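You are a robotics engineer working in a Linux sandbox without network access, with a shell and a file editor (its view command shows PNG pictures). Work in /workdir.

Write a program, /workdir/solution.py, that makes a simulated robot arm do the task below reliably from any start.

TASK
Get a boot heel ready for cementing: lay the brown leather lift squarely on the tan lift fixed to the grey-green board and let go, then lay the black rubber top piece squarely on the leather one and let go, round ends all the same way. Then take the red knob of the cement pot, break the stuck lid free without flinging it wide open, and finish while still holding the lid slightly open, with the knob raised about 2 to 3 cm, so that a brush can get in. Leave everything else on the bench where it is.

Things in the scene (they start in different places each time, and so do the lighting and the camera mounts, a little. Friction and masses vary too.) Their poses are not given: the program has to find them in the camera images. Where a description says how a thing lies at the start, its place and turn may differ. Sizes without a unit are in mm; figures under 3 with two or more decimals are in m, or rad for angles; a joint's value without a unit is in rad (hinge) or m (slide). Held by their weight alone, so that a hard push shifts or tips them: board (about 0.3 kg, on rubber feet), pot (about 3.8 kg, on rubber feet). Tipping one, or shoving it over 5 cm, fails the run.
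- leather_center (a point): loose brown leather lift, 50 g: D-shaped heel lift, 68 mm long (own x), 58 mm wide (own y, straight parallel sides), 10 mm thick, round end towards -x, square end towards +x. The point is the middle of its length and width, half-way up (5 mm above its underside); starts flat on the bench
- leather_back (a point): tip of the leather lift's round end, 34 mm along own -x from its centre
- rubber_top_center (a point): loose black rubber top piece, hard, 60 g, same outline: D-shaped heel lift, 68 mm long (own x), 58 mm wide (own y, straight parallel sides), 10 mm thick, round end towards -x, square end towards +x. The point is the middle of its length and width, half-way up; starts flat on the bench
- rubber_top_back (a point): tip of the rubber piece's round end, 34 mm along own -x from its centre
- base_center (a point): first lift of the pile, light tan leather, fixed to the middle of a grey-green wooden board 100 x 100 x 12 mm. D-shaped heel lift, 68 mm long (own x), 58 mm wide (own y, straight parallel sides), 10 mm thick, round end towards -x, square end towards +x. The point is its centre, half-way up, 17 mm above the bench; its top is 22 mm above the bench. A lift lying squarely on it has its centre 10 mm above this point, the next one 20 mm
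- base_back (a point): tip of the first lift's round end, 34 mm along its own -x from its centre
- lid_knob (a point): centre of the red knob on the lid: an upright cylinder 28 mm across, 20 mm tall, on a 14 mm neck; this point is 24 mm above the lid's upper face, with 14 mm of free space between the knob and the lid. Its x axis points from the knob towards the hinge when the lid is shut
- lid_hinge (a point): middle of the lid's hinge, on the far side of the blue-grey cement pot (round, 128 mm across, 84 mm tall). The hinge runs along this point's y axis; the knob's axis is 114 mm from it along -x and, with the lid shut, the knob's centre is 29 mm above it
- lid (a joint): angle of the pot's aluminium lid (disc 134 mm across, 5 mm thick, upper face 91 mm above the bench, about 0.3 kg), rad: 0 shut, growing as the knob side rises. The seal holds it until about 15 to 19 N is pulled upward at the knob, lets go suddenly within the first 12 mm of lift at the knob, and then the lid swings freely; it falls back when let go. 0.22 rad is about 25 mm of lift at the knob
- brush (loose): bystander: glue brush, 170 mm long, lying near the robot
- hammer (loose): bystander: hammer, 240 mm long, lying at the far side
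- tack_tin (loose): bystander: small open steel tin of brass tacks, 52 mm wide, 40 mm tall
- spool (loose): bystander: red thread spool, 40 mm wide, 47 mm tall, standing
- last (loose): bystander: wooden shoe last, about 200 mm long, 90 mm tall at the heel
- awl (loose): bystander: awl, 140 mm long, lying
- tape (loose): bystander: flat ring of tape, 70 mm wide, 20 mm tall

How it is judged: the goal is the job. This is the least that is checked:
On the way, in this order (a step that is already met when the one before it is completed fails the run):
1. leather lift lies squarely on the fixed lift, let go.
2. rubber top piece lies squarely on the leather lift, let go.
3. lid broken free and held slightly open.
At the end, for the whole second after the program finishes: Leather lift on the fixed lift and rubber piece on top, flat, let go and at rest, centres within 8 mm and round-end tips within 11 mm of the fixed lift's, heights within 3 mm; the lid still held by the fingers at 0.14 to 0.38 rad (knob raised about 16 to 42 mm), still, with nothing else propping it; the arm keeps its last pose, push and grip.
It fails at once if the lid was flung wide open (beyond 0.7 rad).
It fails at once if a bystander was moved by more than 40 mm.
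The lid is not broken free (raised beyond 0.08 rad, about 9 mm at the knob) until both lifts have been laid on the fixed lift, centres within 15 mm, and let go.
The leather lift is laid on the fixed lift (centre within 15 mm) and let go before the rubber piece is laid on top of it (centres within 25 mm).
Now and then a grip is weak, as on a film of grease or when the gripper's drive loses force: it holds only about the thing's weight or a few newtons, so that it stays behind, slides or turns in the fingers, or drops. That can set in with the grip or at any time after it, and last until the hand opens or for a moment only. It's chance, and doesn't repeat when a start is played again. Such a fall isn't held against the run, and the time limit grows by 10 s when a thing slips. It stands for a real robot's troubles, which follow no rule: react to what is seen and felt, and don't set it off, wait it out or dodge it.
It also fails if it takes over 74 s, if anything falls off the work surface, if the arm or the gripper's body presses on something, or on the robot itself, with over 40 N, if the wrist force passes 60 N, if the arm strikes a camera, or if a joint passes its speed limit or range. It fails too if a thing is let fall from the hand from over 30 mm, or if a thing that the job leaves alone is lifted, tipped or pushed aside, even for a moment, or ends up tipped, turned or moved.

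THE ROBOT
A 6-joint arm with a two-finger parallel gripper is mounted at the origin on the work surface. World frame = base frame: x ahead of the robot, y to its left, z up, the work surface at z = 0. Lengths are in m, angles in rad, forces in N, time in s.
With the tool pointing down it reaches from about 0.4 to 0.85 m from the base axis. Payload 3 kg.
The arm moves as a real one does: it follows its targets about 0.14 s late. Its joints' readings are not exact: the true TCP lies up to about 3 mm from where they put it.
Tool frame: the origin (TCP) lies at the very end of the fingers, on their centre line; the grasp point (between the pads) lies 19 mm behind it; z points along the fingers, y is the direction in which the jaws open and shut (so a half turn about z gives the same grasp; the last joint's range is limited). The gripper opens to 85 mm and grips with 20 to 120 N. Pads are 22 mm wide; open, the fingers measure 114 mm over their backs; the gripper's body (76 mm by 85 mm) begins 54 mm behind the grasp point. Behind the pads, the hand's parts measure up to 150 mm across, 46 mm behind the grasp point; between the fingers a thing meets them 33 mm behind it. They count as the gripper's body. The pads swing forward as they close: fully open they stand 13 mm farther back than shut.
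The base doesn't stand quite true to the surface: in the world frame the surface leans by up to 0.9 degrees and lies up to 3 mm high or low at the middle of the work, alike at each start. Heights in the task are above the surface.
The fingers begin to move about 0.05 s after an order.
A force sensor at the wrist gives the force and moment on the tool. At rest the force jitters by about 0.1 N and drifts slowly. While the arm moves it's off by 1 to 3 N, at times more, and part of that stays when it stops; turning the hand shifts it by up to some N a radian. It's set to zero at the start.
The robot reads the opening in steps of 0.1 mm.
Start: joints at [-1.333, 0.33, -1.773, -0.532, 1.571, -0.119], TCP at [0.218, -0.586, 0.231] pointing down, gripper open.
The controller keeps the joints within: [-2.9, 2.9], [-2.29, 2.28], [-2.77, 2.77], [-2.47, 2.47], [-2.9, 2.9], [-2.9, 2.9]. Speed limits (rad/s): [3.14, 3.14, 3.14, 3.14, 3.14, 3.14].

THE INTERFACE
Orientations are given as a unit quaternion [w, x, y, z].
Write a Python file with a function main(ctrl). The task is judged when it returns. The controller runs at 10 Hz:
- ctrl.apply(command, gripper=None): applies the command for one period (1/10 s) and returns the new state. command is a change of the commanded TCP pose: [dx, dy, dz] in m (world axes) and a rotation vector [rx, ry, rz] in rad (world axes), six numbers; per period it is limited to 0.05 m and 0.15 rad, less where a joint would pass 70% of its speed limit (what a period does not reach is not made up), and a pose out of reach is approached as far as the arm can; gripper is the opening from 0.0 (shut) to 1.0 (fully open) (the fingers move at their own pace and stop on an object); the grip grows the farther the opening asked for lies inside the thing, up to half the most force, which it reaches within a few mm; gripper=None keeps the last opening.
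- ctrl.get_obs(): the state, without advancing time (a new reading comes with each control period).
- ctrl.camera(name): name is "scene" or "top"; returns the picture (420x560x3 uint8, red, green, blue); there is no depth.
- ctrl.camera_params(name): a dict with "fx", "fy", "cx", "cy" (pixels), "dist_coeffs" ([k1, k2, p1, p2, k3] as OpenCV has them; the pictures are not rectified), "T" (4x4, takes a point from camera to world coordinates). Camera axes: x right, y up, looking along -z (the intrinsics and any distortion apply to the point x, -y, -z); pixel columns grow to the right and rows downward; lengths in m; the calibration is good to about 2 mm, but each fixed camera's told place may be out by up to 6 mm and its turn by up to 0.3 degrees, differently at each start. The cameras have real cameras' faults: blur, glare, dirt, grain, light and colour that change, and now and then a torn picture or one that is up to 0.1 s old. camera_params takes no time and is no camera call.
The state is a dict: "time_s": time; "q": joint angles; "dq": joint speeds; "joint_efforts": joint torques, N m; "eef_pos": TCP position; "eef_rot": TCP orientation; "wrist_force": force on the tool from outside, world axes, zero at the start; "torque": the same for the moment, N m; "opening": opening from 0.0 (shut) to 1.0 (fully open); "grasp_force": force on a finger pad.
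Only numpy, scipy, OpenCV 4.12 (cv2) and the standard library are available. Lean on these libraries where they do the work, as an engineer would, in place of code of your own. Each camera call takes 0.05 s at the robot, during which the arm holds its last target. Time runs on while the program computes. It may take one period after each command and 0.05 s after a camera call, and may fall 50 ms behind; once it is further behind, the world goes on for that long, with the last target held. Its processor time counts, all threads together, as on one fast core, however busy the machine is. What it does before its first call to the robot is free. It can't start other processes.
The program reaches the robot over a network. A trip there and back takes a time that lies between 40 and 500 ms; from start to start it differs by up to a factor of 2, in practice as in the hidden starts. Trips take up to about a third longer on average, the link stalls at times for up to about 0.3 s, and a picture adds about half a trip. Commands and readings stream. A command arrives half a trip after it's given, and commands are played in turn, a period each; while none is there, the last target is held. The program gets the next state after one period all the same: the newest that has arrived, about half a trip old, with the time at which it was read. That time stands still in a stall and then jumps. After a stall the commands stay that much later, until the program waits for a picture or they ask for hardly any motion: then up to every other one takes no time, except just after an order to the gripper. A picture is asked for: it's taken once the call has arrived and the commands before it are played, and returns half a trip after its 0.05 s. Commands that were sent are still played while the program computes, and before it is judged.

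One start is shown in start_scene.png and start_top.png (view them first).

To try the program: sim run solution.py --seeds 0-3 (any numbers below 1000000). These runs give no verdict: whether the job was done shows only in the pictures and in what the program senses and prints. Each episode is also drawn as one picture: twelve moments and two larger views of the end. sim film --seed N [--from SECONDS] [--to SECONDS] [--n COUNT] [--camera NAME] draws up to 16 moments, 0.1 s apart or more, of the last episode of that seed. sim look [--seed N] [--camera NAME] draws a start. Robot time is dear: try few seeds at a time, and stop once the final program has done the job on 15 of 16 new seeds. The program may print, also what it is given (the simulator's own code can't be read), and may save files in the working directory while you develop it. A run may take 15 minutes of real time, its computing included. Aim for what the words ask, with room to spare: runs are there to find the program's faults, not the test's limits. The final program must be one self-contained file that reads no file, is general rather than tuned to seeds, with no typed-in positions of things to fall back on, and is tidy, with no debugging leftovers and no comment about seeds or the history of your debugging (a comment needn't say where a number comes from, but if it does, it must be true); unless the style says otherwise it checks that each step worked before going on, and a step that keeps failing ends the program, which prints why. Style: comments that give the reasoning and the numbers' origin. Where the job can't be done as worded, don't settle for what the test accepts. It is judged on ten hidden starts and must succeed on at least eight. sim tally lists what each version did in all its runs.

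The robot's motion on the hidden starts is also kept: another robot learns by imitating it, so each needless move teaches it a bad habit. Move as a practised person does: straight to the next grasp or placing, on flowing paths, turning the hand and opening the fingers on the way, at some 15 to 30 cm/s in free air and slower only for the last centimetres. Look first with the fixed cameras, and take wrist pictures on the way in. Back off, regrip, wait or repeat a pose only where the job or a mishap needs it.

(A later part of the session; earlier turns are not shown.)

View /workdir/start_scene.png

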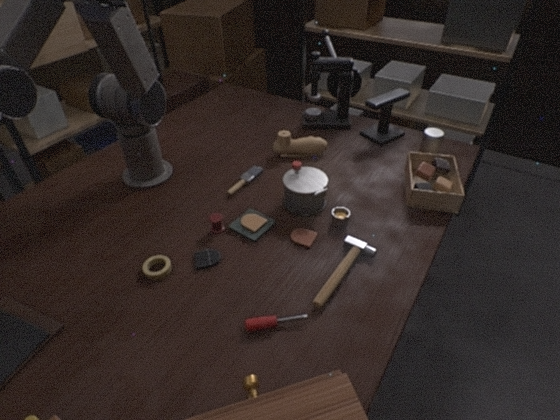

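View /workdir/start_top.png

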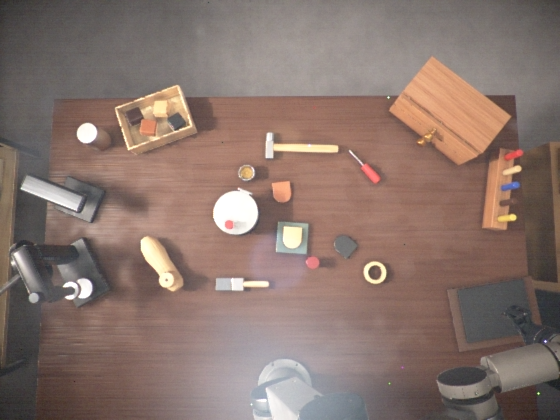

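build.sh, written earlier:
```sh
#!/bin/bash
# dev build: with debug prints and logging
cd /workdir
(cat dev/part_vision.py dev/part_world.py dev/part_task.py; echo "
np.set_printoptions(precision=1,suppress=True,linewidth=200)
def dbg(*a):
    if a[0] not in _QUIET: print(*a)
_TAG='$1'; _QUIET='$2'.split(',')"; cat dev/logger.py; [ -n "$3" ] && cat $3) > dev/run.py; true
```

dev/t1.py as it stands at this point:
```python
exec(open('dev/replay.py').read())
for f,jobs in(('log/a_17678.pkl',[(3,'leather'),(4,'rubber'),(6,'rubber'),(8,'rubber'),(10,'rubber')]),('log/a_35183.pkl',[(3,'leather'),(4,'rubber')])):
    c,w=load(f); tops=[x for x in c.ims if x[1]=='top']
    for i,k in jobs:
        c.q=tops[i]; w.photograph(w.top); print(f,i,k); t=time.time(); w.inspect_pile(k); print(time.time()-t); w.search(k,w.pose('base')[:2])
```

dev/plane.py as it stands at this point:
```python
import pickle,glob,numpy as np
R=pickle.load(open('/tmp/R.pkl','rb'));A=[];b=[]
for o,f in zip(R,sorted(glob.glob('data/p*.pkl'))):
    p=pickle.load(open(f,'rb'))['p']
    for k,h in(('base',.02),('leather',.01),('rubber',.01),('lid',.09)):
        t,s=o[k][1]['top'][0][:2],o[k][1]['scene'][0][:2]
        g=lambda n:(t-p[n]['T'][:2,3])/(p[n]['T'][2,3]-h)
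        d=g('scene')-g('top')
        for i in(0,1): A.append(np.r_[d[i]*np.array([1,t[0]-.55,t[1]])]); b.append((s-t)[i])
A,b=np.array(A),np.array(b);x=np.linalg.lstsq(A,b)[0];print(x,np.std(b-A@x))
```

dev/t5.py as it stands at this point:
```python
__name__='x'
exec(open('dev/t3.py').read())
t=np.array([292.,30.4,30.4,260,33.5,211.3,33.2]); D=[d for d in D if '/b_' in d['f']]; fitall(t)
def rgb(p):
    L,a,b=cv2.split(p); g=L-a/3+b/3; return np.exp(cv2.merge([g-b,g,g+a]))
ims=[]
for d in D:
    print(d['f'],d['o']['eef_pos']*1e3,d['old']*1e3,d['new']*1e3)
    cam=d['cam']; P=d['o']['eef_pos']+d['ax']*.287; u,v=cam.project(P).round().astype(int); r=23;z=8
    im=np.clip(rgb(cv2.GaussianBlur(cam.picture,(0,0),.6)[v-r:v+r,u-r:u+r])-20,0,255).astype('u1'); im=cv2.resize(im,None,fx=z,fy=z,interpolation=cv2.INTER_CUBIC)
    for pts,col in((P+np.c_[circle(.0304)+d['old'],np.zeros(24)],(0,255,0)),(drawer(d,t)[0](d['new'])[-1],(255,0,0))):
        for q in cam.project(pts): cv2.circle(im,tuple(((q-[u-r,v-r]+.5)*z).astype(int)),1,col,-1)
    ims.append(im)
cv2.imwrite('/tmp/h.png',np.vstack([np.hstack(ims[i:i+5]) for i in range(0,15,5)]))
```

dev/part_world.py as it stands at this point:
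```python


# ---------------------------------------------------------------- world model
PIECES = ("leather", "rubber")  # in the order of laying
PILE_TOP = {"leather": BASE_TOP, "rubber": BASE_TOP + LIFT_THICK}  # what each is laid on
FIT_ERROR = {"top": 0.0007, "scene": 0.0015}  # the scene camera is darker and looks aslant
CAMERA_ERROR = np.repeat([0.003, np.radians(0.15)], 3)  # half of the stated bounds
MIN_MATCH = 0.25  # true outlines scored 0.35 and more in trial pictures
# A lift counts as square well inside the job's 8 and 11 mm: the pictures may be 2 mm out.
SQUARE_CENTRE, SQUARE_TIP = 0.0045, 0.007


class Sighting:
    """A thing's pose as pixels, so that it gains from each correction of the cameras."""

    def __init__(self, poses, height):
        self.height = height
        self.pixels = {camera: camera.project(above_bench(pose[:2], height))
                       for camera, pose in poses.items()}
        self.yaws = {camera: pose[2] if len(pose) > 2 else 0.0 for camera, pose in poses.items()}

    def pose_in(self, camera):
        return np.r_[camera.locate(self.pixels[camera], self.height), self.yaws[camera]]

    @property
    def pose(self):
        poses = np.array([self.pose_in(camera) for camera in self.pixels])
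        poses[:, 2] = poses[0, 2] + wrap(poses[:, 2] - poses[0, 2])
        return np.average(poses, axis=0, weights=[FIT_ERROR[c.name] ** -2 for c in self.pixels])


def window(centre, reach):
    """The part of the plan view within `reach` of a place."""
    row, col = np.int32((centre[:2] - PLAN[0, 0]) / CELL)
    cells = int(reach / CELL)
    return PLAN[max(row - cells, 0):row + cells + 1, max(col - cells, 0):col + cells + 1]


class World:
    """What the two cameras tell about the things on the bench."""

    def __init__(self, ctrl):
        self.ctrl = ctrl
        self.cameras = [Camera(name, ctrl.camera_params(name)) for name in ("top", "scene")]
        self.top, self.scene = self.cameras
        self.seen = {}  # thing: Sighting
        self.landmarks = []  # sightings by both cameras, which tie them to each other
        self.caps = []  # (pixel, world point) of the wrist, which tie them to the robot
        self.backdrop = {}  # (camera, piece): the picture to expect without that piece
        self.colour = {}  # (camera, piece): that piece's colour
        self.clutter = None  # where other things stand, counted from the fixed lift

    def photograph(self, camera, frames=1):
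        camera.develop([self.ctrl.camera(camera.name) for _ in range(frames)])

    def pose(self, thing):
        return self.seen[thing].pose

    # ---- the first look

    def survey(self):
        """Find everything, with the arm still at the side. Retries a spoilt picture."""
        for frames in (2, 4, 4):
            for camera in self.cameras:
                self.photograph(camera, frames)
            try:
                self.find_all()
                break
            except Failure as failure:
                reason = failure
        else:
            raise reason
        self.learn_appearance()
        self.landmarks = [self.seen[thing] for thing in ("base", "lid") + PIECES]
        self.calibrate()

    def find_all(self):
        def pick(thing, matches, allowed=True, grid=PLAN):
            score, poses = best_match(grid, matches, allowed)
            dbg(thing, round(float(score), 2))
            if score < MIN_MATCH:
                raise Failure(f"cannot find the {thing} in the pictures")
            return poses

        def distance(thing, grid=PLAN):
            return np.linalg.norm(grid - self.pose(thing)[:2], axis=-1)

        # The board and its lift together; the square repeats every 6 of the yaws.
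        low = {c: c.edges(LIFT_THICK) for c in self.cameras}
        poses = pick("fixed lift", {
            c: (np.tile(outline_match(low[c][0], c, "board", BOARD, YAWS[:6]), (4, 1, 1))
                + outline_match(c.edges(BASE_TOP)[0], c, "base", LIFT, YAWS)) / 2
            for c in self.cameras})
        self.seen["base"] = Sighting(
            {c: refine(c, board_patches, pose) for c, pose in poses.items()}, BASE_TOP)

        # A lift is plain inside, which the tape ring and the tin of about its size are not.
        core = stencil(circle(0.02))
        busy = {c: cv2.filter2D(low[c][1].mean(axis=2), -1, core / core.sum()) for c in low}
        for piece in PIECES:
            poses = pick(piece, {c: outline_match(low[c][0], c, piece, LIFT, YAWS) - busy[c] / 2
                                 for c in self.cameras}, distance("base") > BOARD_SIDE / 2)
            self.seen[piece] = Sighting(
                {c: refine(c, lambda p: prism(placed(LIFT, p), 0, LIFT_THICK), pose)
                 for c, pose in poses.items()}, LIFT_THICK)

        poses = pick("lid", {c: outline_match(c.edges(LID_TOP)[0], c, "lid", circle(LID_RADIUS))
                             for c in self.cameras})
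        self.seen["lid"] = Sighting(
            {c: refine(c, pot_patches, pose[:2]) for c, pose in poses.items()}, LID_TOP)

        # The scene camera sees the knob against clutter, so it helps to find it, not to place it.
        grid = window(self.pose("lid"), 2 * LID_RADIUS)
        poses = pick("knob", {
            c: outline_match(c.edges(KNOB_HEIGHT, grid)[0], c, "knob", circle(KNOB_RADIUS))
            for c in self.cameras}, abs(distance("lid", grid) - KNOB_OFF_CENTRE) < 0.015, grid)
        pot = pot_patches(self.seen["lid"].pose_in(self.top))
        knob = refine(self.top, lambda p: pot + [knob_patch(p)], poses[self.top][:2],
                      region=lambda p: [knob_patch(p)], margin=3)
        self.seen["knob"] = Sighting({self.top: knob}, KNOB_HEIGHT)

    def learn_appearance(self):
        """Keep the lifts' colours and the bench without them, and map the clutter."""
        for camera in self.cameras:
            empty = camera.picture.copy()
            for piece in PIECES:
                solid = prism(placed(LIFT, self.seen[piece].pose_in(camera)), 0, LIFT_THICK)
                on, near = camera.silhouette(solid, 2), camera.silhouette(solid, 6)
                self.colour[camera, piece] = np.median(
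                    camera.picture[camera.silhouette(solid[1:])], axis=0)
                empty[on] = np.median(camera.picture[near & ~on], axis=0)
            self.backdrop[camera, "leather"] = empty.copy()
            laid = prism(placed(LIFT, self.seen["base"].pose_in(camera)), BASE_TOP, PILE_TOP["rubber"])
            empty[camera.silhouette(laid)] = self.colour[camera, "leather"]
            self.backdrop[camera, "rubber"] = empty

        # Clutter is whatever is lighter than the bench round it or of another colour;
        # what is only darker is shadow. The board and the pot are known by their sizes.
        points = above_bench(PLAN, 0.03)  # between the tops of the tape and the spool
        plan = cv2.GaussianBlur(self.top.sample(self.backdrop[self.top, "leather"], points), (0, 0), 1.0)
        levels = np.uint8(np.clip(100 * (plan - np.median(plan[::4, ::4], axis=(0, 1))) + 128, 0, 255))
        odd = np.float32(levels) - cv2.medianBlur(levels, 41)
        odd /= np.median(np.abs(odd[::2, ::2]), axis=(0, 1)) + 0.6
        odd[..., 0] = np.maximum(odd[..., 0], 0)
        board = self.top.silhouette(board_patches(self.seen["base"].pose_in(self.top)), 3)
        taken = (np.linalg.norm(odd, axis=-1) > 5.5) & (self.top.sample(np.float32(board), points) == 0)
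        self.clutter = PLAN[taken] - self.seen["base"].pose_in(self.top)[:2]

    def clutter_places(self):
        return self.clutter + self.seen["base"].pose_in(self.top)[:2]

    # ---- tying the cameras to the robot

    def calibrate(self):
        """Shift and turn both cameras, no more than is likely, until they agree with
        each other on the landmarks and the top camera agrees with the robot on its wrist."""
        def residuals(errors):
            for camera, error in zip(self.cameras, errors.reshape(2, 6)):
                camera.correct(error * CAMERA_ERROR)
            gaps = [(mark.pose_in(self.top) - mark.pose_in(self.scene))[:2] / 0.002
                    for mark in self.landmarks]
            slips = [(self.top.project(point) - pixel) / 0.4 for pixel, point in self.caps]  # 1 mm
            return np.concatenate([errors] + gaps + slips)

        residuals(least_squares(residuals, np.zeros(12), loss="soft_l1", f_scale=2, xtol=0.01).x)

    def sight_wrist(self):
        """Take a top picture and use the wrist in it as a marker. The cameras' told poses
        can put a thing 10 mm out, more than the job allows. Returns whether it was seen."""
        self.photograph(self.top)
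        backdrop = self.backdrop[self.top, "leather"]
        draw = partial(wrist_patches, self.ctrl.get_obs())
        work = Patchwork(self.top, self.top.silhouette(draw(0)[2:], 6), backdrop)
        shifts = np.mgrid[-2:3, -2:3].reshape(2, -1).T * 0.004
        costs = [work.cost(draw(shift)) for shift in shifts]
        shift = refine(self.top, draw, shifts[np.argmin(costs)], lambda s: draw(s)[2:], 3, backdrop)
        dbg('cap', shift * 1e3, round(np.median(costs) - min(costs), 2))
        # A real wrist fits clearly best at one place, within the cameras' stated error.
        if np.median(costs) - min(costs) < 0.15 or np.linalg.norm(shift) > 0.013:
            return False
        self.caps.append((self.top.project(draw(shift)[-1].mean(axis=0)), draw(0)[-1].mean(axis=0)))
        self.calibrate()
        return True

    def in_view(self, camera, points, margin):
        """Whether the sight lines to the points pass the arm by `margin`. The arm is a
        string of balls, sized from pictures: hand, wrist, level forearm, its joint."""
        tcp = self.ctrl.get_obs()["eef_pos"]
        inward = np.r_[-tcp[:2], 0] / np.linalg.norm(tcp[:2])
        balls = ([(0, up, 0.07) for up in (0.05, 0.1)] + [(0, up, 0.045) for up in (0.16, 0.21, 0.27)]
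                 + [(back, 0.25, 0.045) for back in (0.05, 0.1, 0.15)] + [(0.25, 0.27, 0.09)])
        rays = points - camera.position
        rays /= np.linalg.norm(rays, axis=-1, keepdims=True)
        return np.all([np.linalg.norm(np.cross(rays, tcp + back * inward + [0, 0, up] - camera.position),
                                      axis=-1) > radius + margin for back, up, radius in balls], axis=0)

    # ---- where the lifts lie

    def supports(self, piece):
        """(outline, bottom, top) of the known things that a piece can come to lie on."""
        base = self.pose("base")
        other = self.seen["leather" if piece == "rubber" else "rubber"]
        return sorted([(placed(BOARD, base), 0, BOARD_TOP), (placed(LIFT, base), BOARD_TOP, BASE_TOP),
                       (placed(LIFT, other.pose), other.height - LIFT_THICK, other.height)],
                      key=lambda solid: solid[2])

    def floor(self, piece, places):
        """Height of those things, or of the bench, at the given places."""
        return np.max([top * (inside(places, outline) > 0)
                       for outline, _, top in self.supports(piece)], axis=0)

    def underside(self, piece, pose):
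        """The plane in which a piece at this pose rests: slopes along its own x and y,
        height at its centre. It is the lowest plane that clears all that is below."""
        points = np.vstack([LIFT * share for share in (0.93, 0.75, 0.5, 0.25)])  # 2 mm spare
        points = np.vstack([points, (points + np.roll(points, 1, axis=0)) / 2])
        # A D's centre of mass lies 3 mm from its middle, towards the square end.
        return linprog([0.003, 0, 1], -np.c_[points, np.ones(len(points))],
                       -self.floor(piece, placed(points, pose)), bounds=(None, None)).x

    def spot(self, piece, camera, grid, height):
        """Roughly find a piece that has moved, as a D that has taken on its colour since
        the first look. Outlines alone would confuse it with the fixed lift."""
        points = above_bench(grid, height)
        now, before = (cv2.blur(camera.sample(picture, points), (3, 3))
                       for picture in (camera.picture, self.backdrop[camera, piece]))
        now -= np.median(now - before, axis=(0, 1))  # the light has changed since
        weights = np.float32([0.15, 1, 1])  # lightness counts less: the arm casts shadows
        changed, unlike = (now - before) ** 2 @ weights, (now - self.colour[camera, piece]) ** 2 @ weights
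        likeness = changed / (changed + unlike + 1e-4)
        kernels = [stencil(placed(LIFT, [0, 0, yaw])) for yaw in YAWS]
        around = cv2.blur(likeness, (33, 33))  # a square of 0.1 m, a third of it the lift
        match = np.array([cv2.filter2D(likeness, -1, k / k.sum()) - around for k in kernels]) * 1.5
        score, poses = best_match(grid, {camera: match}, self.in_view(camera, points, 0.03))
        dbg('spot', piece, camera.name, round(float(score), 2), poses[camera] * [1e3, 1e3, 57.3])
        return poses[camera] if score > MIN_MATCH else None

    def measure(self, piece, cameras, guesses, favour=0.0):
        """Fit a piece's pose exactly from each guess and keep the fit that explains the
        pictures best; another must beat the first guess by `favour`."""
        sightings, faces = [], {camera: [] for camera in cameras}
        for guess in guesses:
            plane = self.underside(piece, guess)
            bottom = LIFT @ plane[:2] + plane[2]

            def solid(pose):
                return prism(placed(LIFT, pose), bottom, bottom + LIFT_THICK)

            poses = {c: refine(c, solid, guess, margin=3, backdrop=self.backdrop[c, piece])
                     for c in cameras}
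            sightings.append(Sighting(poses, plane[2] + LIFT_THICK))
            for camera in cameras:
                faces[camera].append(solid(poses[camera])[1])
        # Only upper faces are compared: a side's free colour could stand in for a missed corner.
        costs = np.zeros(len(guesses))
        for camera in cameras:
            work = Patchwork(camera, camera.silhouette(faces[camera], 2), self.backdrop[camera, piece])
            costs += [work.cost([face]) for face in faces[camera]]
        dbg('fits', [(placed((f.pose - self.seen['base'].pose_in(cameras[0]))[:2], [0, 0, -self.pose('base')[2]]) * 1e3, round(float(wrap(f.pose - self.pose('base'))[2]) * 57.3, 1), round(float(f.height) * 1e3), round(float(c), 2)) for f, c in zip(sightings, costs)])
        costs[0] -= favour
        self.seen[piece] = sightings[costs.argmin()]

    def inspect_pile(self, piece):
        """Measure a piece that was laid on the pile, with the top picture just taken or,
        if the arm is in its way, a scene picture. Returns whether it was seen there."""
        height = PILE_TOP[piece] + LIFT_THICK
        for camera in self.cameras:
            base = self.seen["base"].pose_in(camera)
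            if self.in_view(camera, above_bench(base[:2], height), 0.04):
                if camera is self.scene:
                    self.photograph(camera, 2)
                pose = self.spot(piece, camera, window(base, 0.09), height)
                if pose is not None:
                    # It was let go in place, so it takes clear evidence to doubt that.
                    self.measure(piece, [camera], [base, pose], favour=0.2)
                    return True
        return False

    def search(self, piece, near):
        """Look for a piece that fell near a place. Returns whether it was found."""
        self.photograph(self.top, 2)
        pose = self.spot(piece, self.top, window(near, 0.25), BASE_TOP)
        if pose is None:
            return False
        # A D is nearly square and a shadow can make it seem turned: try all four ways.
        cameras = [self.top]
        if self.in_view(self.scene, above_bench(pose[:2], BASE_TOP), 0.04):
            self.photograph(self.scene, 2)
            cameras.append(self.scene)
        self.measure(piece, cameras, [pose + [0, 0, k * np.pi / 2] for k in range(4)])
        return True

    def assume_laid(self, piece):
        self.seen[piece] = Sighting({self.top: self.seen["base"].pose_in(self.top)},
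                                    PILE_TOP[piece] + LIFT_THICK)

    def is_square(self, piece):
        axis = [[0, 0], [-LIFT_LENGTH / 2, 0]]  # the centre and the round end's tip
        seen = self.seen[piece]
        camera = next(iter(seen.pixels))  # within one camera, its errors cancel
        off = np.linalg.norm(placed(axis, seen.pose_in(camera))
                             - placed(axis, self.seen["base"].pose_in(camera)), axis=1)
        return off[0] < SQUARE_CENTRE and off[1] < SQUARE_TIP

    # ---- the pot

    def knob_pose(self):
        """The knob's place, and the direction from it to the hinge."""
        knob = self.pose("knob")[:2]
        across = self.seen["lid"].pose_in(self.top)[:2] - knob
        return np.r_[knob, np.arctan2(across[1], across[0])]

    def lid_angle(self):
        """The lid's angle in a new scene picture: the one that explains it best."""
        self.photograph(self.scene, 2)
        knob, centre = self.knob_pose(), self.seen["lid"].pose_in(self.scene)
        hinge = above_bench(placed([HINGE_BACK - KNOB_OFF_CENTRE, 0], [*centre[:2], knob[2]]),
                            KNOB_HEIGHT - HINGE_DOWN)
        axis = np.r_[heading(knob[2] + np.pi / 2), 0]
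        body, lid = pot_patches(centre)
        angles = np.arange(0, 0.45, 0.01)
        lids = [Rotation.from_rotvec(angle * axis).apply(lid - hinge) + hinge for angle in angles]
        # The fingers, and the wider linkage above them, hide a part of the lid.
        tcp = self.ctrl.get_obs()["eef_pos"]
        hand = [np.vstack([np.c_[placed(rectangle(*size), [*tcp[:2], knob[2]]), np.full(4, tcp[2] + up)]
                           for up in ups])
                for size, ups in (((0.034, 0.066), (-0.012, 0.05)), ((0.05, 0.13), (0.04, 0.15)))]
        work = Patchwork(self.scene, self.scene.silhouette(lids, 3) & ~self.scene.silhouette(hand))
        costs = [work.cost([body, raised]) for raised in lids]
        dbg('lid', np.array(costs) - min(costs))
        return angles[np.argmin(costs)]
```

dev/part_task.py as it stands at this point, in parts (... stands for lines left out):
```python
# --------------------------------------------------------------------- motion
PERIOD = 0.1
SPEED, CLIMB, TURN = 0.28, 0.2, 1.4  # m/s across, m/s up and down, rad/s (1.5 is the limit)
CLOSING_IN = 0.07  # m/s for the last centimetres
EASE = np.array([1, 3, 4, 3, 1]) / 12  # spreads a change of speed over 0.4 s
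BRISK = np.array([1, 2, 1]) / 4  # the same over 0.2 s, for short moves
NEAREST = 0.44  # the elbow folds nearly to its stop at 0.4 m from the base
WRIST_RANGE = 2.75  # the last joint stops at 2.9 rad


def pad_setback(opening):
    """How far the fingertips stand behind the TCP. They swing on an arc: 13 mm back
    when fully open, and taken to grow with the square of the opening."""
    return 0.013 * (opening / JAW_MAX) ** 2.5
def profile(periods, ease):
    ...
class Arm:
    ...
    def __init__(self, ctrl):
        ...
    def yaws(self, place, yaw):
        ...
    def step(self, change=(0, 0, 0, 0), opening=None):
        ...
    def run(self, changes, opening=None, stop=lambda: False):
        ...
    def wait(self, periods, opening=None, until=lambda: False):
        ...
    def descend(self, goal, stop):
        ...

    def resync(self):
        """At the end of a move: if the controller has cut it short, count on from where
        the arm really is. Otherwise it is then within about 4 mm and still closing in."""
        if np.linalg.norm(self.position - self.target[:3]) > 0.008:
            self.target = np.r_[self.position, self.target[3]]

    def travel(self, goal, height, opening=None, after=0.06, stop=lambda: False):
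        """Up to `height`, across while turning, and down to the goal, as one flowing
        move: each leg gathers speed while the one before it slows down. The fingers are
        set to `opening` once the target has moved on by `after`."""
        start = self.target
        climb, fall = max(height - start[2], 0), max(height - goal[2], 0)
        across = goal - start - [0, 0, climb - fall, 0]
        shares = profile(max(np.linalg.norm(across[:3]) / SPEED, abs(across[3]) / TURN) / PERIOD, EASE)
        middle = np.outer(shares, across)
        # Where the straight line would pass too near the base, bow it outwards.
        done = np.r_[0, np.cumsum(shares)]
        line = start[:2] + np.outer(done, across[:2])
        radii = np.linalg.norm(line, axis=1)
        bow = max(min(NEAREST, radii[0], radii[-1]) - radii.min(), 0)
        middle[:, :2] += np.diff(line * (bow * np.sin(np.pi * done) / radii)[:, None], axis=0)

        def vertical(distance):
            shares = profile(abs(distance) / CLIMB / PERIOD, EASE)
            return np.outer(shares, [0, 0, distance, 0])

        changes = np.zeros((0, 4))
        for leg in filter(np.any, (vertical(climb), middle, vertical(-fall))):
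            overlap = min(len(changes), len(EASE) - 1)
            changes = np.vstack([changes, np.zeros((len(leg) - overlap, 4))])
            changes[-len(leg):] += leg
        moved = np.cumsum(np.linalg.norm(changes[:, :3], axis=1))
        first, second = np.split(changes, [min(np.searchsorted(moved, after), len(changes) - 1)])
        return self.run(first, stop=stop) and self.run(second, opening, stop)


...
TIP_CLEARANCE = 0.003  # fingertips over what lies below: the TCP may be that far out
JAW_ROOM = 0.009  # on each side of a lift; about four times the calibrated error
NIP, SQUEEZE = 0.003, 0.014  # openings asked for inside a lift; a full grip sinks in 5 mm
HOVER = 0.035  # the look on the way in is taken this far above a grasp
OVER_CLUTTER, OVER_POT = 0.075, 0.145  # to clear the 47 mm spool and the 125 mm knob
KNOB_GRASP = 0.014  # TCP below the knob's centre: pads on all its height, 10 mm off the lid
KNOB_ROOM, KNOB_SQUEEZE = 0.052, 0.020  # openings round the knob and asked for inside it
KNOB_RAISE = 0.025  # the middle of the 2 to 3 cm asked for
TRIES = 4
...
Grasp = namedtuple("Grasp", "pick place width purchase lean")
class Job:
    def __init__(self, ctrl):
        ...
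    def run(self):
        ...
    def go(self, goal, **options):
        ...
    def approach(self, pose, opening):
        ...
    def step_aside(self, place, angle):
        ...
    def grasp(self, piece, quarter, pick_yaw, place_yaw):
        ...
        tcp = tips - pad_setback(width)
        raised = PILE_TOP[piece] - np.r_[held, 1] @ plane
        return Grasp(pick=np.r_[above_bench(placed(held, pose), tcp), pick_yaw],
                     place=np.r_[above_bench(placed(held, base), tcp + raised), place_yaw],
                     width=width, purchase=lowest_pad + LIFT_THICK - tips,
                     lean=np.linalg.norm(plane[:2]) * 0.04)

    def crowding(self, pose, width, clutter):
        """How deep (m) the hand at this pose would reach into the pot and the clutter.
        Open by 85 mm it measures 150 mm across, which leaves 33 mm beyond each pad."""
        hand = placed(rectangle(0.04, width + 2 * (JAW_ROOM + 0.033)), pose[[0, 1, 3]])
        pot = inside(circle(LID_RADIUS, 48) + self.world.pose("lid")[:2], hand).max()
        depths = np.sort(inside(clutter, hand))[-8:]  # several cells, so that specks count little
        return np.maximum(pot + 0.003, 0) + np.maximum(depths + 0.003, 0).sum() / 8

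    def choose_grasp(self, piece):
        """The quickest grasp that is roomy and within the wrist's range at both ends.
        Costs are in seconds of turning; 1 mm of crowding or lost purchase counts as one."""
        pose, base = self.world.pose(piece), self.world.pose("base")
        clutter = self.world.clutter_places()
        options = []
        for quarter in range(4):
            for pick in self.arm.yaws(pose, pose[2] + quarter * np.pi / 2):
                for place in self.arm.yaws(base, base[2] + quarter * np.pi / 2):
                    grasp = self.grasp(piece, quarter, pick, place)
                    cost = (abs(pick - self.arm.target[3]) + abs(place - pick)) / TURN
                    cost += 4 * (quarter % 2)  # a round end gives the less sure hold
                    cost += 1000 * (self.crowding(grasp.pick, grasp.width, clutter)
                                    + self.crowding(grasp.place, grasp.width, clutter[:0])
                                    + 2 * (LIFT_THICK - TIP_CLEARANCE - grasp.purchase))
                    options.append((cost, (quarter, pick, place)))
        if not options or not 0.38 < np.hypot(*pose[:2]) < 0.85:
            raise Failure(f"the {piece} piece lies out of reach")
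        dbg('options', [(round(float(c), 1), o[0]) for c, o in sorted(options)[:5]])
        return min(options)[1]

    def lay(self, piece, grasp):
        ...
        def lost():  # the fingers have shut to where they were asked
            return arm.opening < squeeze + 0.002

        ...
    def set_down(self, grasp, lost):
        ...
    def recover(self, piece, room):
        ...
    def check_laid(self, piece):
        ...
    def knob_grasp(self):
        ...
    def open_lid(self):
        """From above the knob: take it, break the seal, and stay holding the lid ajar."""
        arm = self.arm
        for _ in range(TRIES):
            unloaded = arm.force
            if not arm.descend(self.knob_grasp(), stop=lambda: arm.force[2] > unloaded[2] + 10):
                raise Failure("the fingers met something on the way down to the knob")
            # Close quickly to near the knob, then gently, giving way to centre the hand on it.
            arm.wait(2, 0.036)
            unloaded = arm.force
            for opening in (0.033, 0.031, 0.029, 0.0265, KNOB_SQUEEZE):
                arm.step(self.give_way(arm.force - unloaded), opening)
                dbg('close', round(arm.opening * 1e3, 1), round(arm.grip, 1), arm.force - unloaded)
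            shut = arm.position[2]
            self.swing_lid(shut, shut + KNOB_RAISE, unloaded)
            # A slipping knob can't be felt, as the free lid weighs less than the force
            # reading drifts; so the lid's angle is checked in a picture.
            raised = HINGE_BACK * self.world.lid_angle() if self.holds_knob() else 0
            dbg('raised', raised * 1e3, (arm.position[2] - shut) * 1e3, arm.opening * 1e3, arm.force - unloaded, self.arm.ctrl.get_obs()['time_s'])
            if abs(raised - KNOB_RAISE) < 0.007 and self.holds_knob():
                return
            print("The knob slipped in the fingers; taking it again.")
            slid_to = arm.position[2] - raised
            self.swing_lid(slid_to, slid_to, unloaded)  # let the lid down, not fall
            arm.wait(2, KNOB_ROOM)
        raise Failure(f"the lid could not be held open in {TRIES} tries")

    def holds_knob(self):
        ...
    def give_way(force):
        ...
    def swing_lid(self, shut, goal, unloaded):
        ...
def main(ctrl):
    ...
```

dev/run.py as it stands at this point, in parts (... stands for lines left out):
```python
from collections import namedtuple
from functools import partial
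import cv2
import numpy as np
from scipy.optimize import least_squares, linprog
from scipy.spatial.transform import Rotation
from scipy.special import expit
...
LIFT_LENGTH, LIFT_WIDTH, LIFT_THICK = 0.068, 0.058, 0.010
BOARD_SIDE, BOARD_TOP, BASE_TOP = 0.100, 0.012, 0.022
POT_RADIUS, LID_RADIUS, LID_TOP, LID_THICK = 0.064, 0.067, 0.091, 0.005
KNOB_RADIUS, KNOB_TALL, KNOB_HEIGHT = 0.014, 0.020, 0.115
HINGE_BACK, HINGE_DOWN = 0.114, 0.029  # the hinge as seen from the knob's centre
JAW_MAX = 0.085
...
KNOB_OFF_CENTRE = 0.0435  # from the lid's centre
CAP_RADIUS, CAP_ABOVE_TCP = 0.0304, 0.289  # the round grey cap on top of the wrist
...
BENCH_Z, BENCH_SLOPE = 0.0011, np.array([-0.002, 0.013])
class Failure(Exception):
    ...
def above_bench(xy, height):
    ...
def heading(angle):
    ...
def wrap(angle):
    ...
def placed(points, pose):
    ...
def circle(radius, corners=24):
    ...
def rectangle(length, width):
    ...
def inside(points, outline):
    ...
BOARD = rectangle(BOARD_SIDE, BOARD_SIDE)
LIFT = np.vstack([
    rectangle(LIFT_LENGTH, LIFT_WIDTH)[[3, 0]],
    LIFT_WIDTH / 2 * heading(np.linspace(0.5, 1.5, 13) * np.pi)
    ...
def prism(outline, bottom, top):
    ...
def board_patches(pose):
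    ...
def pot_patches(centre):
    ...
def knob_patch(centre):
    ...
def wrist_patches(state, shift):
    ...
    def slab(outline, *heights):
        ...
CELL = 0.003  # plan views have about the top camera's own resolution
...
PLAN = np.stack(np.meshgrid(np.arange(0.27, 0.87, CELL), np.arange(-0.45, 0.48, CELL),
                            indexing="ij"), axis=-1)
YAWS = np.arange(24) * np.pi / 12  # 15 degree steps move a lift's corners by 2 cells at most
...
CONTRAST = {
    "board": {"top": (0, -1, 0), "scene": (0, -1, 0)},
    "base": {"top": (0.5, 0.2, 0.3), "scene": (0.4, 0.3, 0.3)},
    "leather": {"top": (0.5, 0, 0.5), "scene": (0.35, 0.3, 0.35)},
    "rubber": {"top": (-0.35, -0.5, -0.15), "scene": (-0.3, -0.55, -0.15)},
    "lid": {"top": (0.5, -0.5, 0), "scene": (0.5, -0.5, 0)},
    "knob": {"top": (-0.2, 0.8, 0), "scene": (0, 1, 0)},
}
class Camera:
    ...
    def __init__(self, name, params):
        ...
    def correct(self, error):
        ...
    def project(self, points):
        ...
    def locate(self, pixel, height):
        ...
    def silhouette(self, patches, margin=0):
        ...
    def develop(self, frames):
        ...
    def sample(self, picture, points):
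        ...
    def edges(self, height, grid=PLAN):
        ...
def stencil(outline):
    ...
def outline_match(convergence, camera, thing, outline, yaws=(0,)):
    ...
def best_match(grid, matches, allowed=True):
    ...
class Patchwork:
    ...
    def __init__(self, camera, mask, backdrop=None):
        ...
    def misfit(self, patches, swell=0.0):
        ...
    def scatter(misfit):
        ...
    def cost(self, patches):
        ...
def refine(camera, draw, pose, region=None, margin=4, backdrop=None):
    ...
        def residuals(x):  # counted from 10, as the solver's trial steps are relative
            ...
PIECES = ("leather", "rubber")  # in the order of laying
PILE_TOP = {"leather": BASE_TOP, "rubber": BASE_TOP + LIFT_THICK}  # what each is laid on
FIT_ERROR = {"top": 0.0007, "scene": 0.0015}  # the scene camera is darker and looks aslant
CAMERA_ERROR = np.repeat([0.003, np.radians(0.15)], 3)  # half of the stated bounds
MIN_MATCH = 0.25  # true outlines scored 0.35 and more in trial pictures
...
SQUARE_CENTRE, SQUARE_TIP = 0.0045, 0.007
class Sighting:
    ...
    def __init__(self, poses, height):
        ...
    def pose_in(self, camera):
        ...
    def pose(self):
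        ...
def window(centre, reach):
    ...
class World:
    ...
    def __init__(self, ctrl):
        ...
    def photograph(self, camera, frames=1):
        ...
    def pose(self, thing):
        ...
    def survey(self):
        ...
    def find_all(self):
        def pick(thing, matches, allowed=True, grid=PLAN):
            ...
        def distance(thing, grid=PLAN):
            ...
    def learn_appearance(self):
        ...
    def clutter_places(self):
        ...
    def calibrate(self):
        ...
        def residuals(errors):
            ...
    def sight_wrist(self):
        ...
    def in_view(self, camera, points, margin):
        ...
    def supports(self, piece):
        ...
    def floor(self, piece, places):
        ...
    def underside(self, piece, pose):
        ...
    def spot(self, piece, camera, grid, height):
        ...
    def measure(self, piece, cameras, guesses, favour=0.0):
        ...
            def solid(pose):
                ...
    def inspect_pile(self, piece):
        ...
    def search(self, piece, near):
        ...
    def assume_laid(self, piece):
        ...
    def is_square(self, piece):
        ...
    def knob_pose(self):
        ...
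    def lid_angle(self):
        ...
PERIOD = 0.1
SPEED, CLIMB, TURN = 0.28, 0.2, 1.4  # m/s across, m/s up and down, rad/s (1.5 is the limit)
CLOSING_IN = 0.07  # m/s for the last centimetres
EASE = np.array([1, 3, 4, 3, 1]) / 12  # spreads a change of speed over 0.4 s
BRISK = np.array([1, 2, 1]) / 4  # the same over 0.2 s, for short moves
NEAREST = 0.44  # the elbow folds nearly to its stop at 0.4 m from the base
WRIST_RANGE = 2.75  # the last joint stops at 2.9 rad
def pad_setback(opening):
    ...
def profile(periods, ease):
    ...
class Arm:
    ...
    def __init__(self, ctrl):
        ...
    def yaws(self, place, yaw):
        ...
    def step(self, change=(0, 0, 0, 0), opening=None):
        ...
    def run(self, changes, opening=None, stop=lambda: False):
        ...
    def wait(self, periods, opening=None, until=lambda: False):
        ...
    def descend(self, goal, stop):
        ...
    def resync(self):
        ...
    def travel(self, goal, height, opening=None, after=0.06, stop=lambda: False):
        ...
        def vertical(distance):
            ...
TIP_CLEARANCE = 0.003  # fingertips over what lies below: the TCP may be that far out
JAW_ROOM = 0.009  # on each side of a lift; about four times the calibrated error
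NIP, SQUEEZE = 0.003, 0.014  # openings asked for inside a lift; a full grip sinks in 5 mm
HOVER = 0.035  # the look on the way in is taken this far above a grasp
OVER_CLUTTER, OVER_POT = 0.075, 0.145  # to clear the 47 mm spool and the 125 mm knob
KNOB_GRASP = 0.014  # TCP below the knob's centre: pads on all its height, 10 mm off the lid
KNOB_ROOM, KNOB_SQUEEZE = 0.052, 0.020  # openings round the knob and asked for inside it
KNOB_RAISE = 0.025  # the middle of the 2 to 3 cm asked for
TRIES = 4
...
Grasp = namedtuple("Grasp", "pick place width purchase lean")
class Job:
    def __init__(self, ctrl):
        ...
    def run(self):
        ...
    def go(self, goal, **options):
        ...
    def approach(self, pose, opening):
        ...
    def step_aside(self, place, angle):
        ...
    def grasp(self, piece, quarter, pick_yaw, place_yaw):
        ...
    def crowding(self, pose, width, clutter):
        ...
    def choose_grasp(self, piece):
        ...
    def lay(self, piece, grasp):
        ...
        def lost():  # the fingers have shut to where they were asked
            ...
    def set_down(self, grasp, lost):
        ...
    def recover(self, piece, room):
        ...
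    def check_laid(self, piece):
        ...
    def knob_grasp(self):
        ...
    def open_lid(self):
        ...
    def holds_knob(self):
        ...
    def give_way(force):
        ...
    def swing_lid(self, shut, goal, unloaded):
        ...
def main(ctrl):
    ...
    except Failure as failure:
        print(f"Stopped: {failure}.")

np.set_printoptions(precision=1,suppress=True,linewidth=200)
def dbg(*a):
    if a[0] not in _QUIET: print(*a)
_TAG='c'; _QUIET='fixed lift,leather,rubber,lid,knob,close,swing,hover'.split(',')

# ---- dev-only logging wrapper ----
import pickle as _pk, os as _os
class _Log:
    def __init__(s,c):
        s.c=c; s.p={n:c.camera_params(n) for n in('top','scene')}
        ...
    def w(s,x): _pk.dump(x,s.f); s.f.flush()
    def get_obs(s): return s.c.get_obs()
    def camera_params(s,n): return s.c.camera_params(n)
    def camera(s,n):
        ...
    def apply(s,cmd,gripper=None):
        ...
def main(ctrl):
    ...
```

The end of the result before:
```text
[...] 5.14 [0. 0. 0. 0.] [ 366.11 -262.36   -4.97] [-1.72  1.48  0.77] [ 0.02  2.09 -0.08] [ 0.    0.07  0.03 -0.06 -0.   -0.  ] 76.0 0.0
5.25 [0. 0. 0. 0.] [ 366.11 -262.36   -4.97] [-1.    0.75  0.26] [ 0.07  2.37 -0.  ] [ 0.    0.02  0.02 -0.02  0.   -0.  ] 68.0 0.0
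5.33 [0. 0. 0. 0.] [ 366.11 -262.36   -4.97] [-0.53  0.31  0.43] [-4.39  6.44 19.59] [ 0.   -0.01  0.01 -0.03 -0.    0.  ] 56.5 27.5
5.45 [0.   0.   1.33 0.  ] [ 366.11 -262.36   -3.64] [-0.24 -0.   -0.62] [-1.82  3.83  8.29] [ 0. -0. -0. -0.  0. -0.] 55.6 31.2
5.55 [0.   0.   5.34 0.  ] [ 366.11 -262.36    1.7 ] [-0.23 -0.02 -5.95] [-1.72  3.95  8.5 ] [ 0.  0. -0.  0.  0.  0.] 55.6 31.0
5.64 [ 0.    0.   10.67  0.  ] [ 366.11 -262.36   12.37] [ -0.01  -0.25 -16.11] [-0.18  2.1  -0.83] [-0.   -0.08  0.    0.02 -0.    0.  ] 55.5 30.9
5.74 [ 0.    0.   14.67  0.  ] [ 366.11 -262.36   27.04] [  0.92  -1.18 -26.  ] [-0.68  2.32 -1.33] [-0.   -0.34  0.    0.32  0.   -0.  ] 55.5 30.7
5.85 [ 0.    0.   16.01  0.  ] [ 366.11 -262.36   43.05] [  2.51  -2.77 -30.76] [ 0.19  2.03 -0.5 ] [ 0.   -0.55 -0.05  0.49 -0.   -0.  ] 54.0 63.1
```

```bash
cd /workdir; cat > dev/t7.py <<'E'
exec(open('dev/replay.py').read())
for f in sorted(glob.glob('log/[bc]_*')):
    st=[x for x in read(f) if x[0]=='step']
    i=next(i for i,x in enumerate(st) if x[2] and abs(x[2]*85-33)<.1)
    print(f,*['%.1f:%s'%(x[3]['opening']*85,(x[3]['wrist_force']-st[i][3]['wrist_force'])[:2]) for x in st[i+1:i+5]])
# tears
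worst=[]
for f in sorted(glob.glob('data/p*.pkl')):
    d=pickle.load(open(f,'rb'))
    for k in(0,1):
        a,b=(cv2.GaussianBlur(d['im'][k+j][1].astype('f4').mean(2),(0,0),1.5) for j in(0,2))
        e=(a-b); e-=cv2.GaussianBlur(e,(0,0),5); worst.append((np.abs(e).mean(1).max()/np.median(np.abs(e).mean(1)),np.abs(e).mean(1).max(),f,k,e))
worst.sort(key=lambda w:-w[1]); print([(round(w[0],1),round(w[1],1),w[2][-7:],w[3]) for w in worst[:8]])
cv2.imwrite('/tmp/h.png',np.hstack([np.clip(128+8*w[4],0,255).astype('u1') for w in worst[:3]]))
E
python3 dev/t7.py
```

View /tmp/h.png

```text
log/b_17678.pkl 32.5:[-0.2  0. ] 30.4:[-0.2 -0.1] 27.5:[-11.8 -14. ] 26.0:[-16.8 -14.1]
log/b_18734.pkl 33.1:[-0.1  0. ] 30.4:[-3.8  3.8] 27.9:[-9.3  5.8] 26.2:[-12.3   2.5]
log/b_29107.pkl 33.1:[-0.1 -0. ] 30.4:[-0.1 -0.2] 27.9:[  0.5 -10.3] 26.2:[ -4.6 -10.3]
log/b_42137.pkl 33.1:[-3.1  6. ] 30.6:[-1.9 10.7] 27.9:[-4.2 13.7] 26.2:[-7.6 10.9]
log/c_14474.pkl 33.0:[0.2 0.2] 31.0:[-2.3  4.7] 29.1:[-4.8  8. ] 27.0:[-12.    8.5]
log/c_27631.pkl 33.0:[0.1 0.1] 31.0:[0.1 0.1] 29.0:[0.1 0.1] 27.0:[-1.9 -2.4]
log/c_28044.pkl 33.0:[-0. -0.] 31.0:[-0. -0.] 29.0:[ 0.1 -0.1] 27.0:[-1.3  2.2]
log/c_49631.pkl 33.1:[0.1 0.1] 31.0:[-0.1 -0.4] 29.2:[ -7.7 -12.1] 27.0:[-13.2 -11.8]
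log/c_54485.pkl 33.0:[0.2 0. ] 31.0:[-0.6 -2.1] 29.2:[ -5.8 -11.1] 27.0:[-12.2 -16.3]
log/c_54798.pkl 33.1:[0.2 0.1] 31.0:[0. 0.] 29.1:[ 0.3 -1.3] 27.0:[-2.  -8.8]
[(np.float32(4.1), np.float32(14.0), '009.pkl', 0), (np.float32(3.7), np.float32(8.8), '003.pkl', 0), (np.float32(2.6), np.float32(6.1), '006.pkl', 0), (np.float32(3.7), np.float32(4.3), '022.pkl', 0), (np.float32(2.3), np.float32(4.3), '016.pkl', 0), (np.float32(2.2), np.float32(3.9), '013.pkl', 0), (np.float32(4.3), np.float32(3.9), '014.pkl', 0), (np.float32(5.5), np.float32(3.3), '011.pkl', 0)]
```

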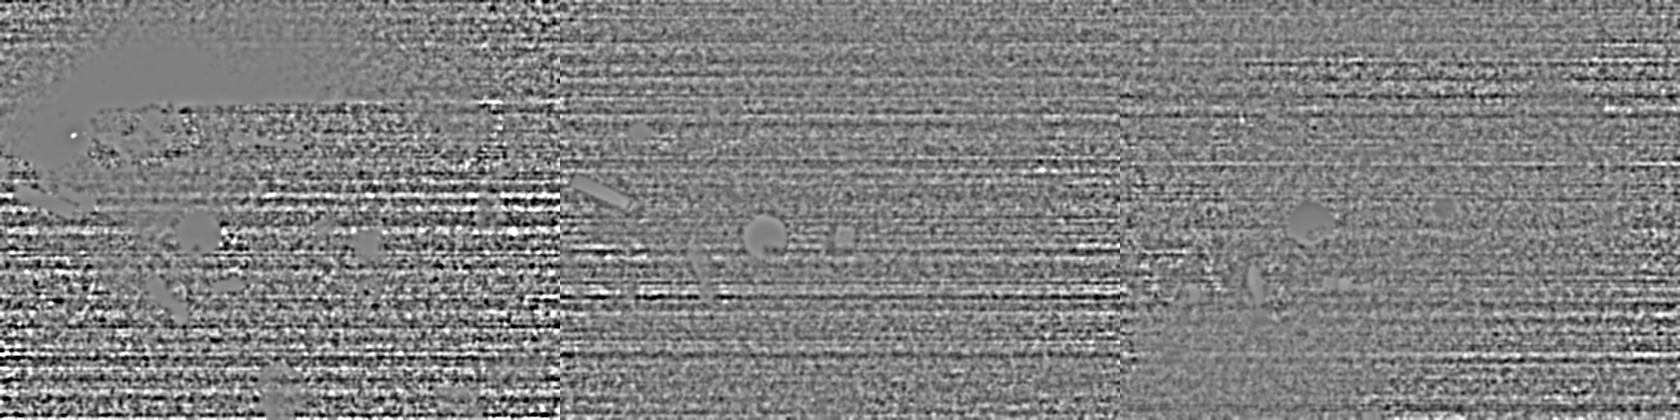

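```bash
cd /workdir; python3 - <<'E'
p='/workdir/dev/part_world.py'; s=open(p).read()
s=s.replace('''                    self.measure(piece, [camera], [base, pose], favour=0.2)
                    return True
''','''                    self.measure(piece, [camera], [base, pose], favour=0.2)
                    if not self.is_square(piece):
                        self.measure_any_turn(piece, self.pose(piece))
                    return True
''')
a=s.index('''        if pose is None:
            return False
        # A D is'''); b=s.index("    def assume_laid")
s=s[:a]+'''        if pose is not None:
            self.measure_any_turn(piece, pose)
        return pose is not None

'''+s[b:]
s=s.replace('''    def inspect_pile(''','''    def measure_any_turn(self, piece, pose):
        """Measure a piece that has gone astray, in each camera that can see it. A D is
        nearly square and a shadow can make it seem turned, so all four ways are tried."""
        place = above_bench(pose[:2], BASE_TOP)
        margins = {camera: self.clearance(camera, place) for camera in self.cameras}
        cameras = [c for c in self.cameras if margins[c] >= min(LIFT_REACH, max(margins.values()))]
        for camera in cameras:
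            self.photograph(camera, 2)
        self.measure(piece, cameras, [pose + [0, 0, k * np.pi / 2] for k in range(4)])

    def inspect_pile(''')
a=s.index("    def in_view("); b=s.index("    # ---- where the lifts lie")
s=s[:a]+'''    def clearance(self, camera, points):
        """By how much the sight lines to the points pass the arm. The arm is taken as a
        string of balls, sized from pictures: hand, wrist, level forearm and its joint."""
        tcp = self.ctrl.get_obs()["eef_pos"]
        inward = np.r_[-tcp[:2], 0] / np.linalg.norm(tcp[:2])
        balls = ([(0, up, 0.07) for up in (0.05, 0.1)]
                 + [(0, up, 0.045) for up in (0.16, 0.21, 0.27)]
                 + [(back, 0.25, 0.045) for back in (0.05, 0.1, 0.15)] + [(0.25, 0.27, 0.09)])
        rays = points - camera.position
        rays /= np.linalg.norm(rays, axis=-1, keepdims=True)
        gaps = []
        for back, up, radius in balls:
            centre = tcp + back * inward + [0, 0, up] - camera.position
            gaps.append(np.linalg.norm(np.cross(rays, centre), axis=-1) - radius)
        return np.min(gaps, axis=0)

'''+s[b:]
s=s.replace("self.in_view(camera, points, 0.03)","self.clearance(camera, points) > LIFT_WIDTH / 2")
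s=s.replace("self.in_view(camera, above_bench(base[:2], height), 0.04)","self.clearance(camera, above_bench(base[:2], height)) > LIFT_REACH")
s=s.replace("FIT_ERROR = ","LIFT_REACH = 0.045  # from a lift's centre to its corners\nFIT_ERROR = ",1)
s=s.replace('''    def lid_angle(self):
        """The lid's angle in a new scene picture: the one that explains it best."""''','''    def knob_rise(self, expected):
        """How far the knob is raised, from the lid's angle that best explains a new scene
        picture. The `expected` rise stands unless the picture speaks clearly against it."""''')
s=s.replace('''        costs = [work.cost([body, raised]) for raised in lids]
        dbg('lid', np.array(costs) - min(costs))
        return angles[np.argmin(costs)]
''','''        costs = [work.cost([body, raised]) for raised in lids]
        rises = HINGE_BACK * np.sin(angles) - HINGE_DOWN * (1 - np.cos(angles))
        dbg('lidfit', rises[np.argmin(costs)] * 1e3, round(np.interp(expected, rises, costs) - min(costs), 2), round(costs[0] - min(costs), 2))
        if np.interp(expected, rises, costs) < min(costs) + 0.15:
            return expected
        return rises[np.argmin(costs)]
''')
open(p,'w').write(s)

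p='/workdir/dev/part_task.py'; s=open(p).read()
s=s.replace("WRIST_RANGE = 2.75","WRIST_RANGE = 2.84")
s=s.replace("return arm.opening < squeeze + 0.002","return arm.opening < squeeze + 0.002 and arm.grip < 1")
s=s.replace('''            self.swing_lid(shut, shut + KNOB_RAISE, unloaded)
''','''            self.swing_lid(shut, shut + KNOB_RAISE, unloaded)
            arm.relax()
''')
s=s.replace("raised = HINGE_BACK * self.world.lid_angle() if","raised = self.world.knob_rise(arm.position[2] - shut) if")
s=s.replace('''    def travel(''','''    def relax(self):
        """After a move in contact: bring the target back to where the joints have stuck,
        so that they don't break loose and creep after it later, and come to rest."""
        self.wait(2)
        self.run(np.outer(BRISK, np.r_[self.position - self.target[:3], 0]))
        self.wait(2)

    def travel(''')
a=s.index("    def crowding"); b=s.index("    def choose_grasp")
s=s[:a]+'''    def crowding(self, pose, width, clutter):
        """How deep (m) the open hand at this pose, with 3 mm to spare, would reach into
        the pot and the clutter. At its widest it stands 33 mm beyond each pad, which the
        pot is tall enough to meet; at the height of the spool's top it is about 27 mm."""
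        def depths(points, thickness, beyond):
            hand = rectangle(thickness, width + 2 * (JAW_ROOM + beyond))
            return np.maximum(inside(points, placed(hand, pose[[0, 1, 3]])) + 0.003, 0)

        pot = depths(circle(LID_RADIUS, 48) + self.world.pose("lid")[:2], 0.04, 0.033).max()
        # The mean of the deepest 8 cells, so that specks in the picture count little.
        return pot + np.sort(depths(clutter, 0.03, 0.027))[-8:].sum() / 8

'''+s[b:]
open(p,'w').write(s)
E
cat > dev/inject1.py <<'E'

# ---- dev-only fault injection: first placings go wrong, first knob grip is let slide
_n={'leather':0,'rubber':0,'knob':0}; _lay=Job.lay; _sw=Job.swing_lid
def lay(s,piece,g):
    _n[piece]+=1; k=int(s.world.top.told[0,3]*1e6)%2
    if _n[piece]==1:
        off={('leather',0):[.006,-.004,0,.1],('rubber',0):[.01,-.05,0,.5],('leather',1):[-.03,-.06,0,-.4],('rubber',1):[-.012,.008,0,-.3]}[piece,k]
        print('INJECT',piece,off); g=g._replace(place=g.place+off)
    return _lay(s,piece,g)
def sw(s,shut,goal,u):
    _n['knob']+=1
    if _n['knob']==1:
        print('INJECT knob slide'); s.arm.wait(2,.0315); s.arm.run(np.tile([0,0,.002,0],(6,1))); s.arm.wait(2); s.arm.wait(2,KNOB_SQUEEZE)
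    return _sw(s,shut,goal,u)
Job.lay=lay; Job.swing_lid=sw
E
dev/build.sh i "fixed lift,leather,rubber,lid,knob,close,swing,hover" dev/inject1.py; sim run dev/run.py --seeds 0,1
```

```text
seed 0: ran (40.32 s, 2.83 s of it while the program computed)
  peaks (forces smoothed over 0.04 s; joint_speed as a share of its limit): {'wrist_N': 7.47, 'joint_speed': 0.52}
  printed:
    log /workdir/log/i_35183
    options [(4.0, 0), (6.8, 3), (7.9, 1)]
    cap [ 1.  -2.2] 0.75
    INJECT leather [-0.03, -0.06, 0, -0.4]
    grip leather 55.7 34.5 [-1.5 -3.2  4.6] [ 0.4 -0.4  1. ] 6.1417
    set down -1.0 [-1.  -1.  -0.2 -0.8 -0.3 -0.4 -0.1 -0.4 -0.4 -0.4 -0.2 -0.4 -0.5] [-0.9  0.2 -0.5] [ 0.  -0.3  1.8] 10.45
    options [(2.4, 0), (5.4, 1), (9.5, 3)]
    cap [2.9 0.5] 0.85
    spot leather top 0.57 [ 555. -267.  315.]
    fits [(array([-3.7,  2.7]), -1.8, 32, -16.42), (array([-10. , -63.8]), -24.2, 20, -21.3)]
    fits [(array([ -9.6, -64.6]), -24.1, 19, -39.19), (array([ -8.3, -66.9]), 61.6, 18, -34.74), (array([ -5.2, -66.1]), 157.8, 17, -35.26), (array([ -5.8, -61.2]), -112.2, 19, -34.64)]
    The leather piece is not square; laying it again.
    options [(17.8, 3), (19.8, 1), (41.3, 0)]
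    cap [-0.3 -0.5] 1.43
    grip leather 65.0 3.1 [-0.7 -1.3  3.8] [ 0.2 -0.5  0.9] 17.825
    The leather piece slipped from the fingers.
    spot leather top 0.59 [ 558. -267.  315.]
    fits [(array([ -9.7, -64.1]), -23.5, 22, -38.82), (array([ -9.9, -68.1]), 66.8, 21, -35.13), (array([ -5.9, -65.6]), 158.2, 20, -35.87), (array([ -7.8, -61.5]), -112.0, 22, -34.59)]
    options [(17.1, 3), (19.3, 1), (41.9, 0)]
    cap [-1.3 -1. ] 1.27
    grip leather 65.0 3.5 [-0.8 -1.1  5. ] [ 0.3 -0.5  1. ] 25.1417
    The leather piece slipped from the fingers.
    spot leather top 0.57 [ 558. -267.  315.]
    fits [(array([ -9.9, -63.4]), -24.0, 22, -38.61), (array([ -9.5, -66.7]), 62.2, 21, -35.53), (array([ -5.8, -65.3]), 155.8, 20, -35.99), (array([ -7.8, -61.7]), -118.7, 22, -34.96)]
    options [(17.9, 3), (19.8, 1), (41.0, 0)]
    cap [-0.8 -1.4] 1.33
    grip leather 65.0 3.6 [-1.4 -0.8  5.8] [ 0.3 -0.5  1. ] 33.0167
    The leather piece slipped from the fingers.
    spot leather top 0.57 [ 558. -267.  315.]
    fits [(array([ -9.5, -62.8]), -25.6, 22, -39.49), (array([ -9.2, -65.9]), 64.1, 21, -35.61), (array([ -6.1, -64. ]), 157.5, 20, -36.07), (array([ -8.4, -61. ]), -113.9, 22, -35.11)]
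    options [(18.2, 3), (20.3, 1), (40.7, 0)]
    cap [-0.7 -0.8] 1.34
    Stopped: the leather piece is not square on the pile after 4 tries.
seed 1: ran (49.53 s, 2.66 s of it while the program computed)
  peaks (forces smoothed over 0.04 s; joint_speed as a share of its limit): {'wrist_N': 28.52, 'joint_speed': 0.47}
  printed:
    log /workdir/log/i_17678
    options [(1.1, 0), (1.7, 2), (4.5, 3), (6.2, 1)]
    cap [0.1 3.2] 1.05
    INJECT leather [0.006, -0.004, 0, 0.1]
    grip leather 55.6 33.6 [-0.8  1.6  5.9] [ 0.5 -0.4  1.1] 5.8417
    set down -1.5 [-0.7 -0.1 -0.5 -0.2 -0.5 -0.2 -0.5 -0.5 -0.6 -0.5 -0.4 -0.1  1.3  1. ] [-0.1  2.4  1. ] [ 0.1 -0.3  1.6] 8.95
    options [(2.2, 0), (4.5, 2), (5.1, 1), (7.3, 3)]
    cap [ 2.8 -0.5] 0.76
    spot leather top 0.76 [696. -12.  15.]
    fits [(array([-0.7, -2.3]), 1.2, 32, -19.82), (array([-0.8, -2.5]), 0.9, 32, -19.81)]
    INJECT rubber [0.01, -0.05, 0, 0.5]
    grip rubber 56.0 48.0 [-8.6 -0.  16.5] [-0.2 -0.3  0.8] 12.825
    set down -1.0 [-1.5 -0.5 -0.7 -0.9 -0.8 -1.  -0.7 -0.5 -0.7 -0.5 -0.5 -0.3  2.1] [-1.6  1.8  2.1] [ 0.1 -0.3  2.1] 16.5167
    cap [-0.2 -0.9] 1.12
    spot rubber top 0.44 [705. -60. 195.]
    fits [(array([-1.8, -0.8]), 2.5, 42, -15.73), (array([ -4.4, -55.1]), 172.0, 28, -16.75)]
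    fits [(array([ -3.5, -55.9]), 173.7, 27, -35.68), (array([ -5. , -56.4]), -121.8, 28, -35.06), (array([ -8.3, -57. ]), 6.7, 27, -35.46), (array([ -6.9, -59.5]), 83.2, 28, -35.06)]
    The rubber piece is not square; laying it again.
    options [(7.1, 1), (7.6, 3), (67.3, 2), (69.0, 0)]
    cap [-3.  -0.3] 1.17
    grip rubber 66.2 55.8 [ 0.4 -2.4  6.7] [ 0.7 -0.6  1.4] 24.875
    The rubber piece slipped from the fingers.
    spot rubber top 0.51 [720. -60. 195.]
    fits [(array([  2.5, -58.2]), 175.6, 27, -35.84), (array([  2.2, -58.6]), -130.9, 28, -35.19), (array([ -1.4, -59.3]), 10.5, 27, -36.19), (array([  1., -61.]), 90.4, 28, -35.63)]
    options [(4.3, 3), (6.6, 1), (65.6, 2), (66.0, 0)]
    cap [-0.1 -1.2] 0.85
    grip rubber 65.8 44.0 [-2.3 -1.5  6.7] [ 0.5 -0.3  1.2] 32.5833
    set down 15.0 [ 0.  -0.5 -0.9 -0.7 -0.8 -0.5 -0.7 -0.5 -0.2 -0.5 -0.7 -0.7 -0.3 -0.5] [-0.7 -0.1  2.7] [ 0.  -0.   3.1] 35.1833
    cap [-0.9  0.3] 1.13
    spot rubber top 0.69 [693. -15.  15.]
    fits [(array([-2.4, -1.8]), 1.8, 42, -19.51), (array([-3.2, -2.3]), 1.1, 42, -19.52)]
    INJECT knob slide
    lidfit 15.624178959609436 0.46 0.83
    raised 15.624178959609436 24.83796450204487 25.067037470725996 [ 5.1 -5.4 -8.3] 43.075
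    The knob slipped in the fingers; taking it again.
    lidfit 24.179203061806664 0.0 1.58
    raised 24.461250875783534 24.48296032164253 25.86826697892272 [ 4.3 -3.9 -9.7] 48.2083
    Done: both lifts lie on the pile and the lid is held ajar.
seed 0 drawn, picture: /workdir/pics/film_46_0.png
seed 1 drawn, picture: /workdir/pics/film_46_1.png
2 run
```

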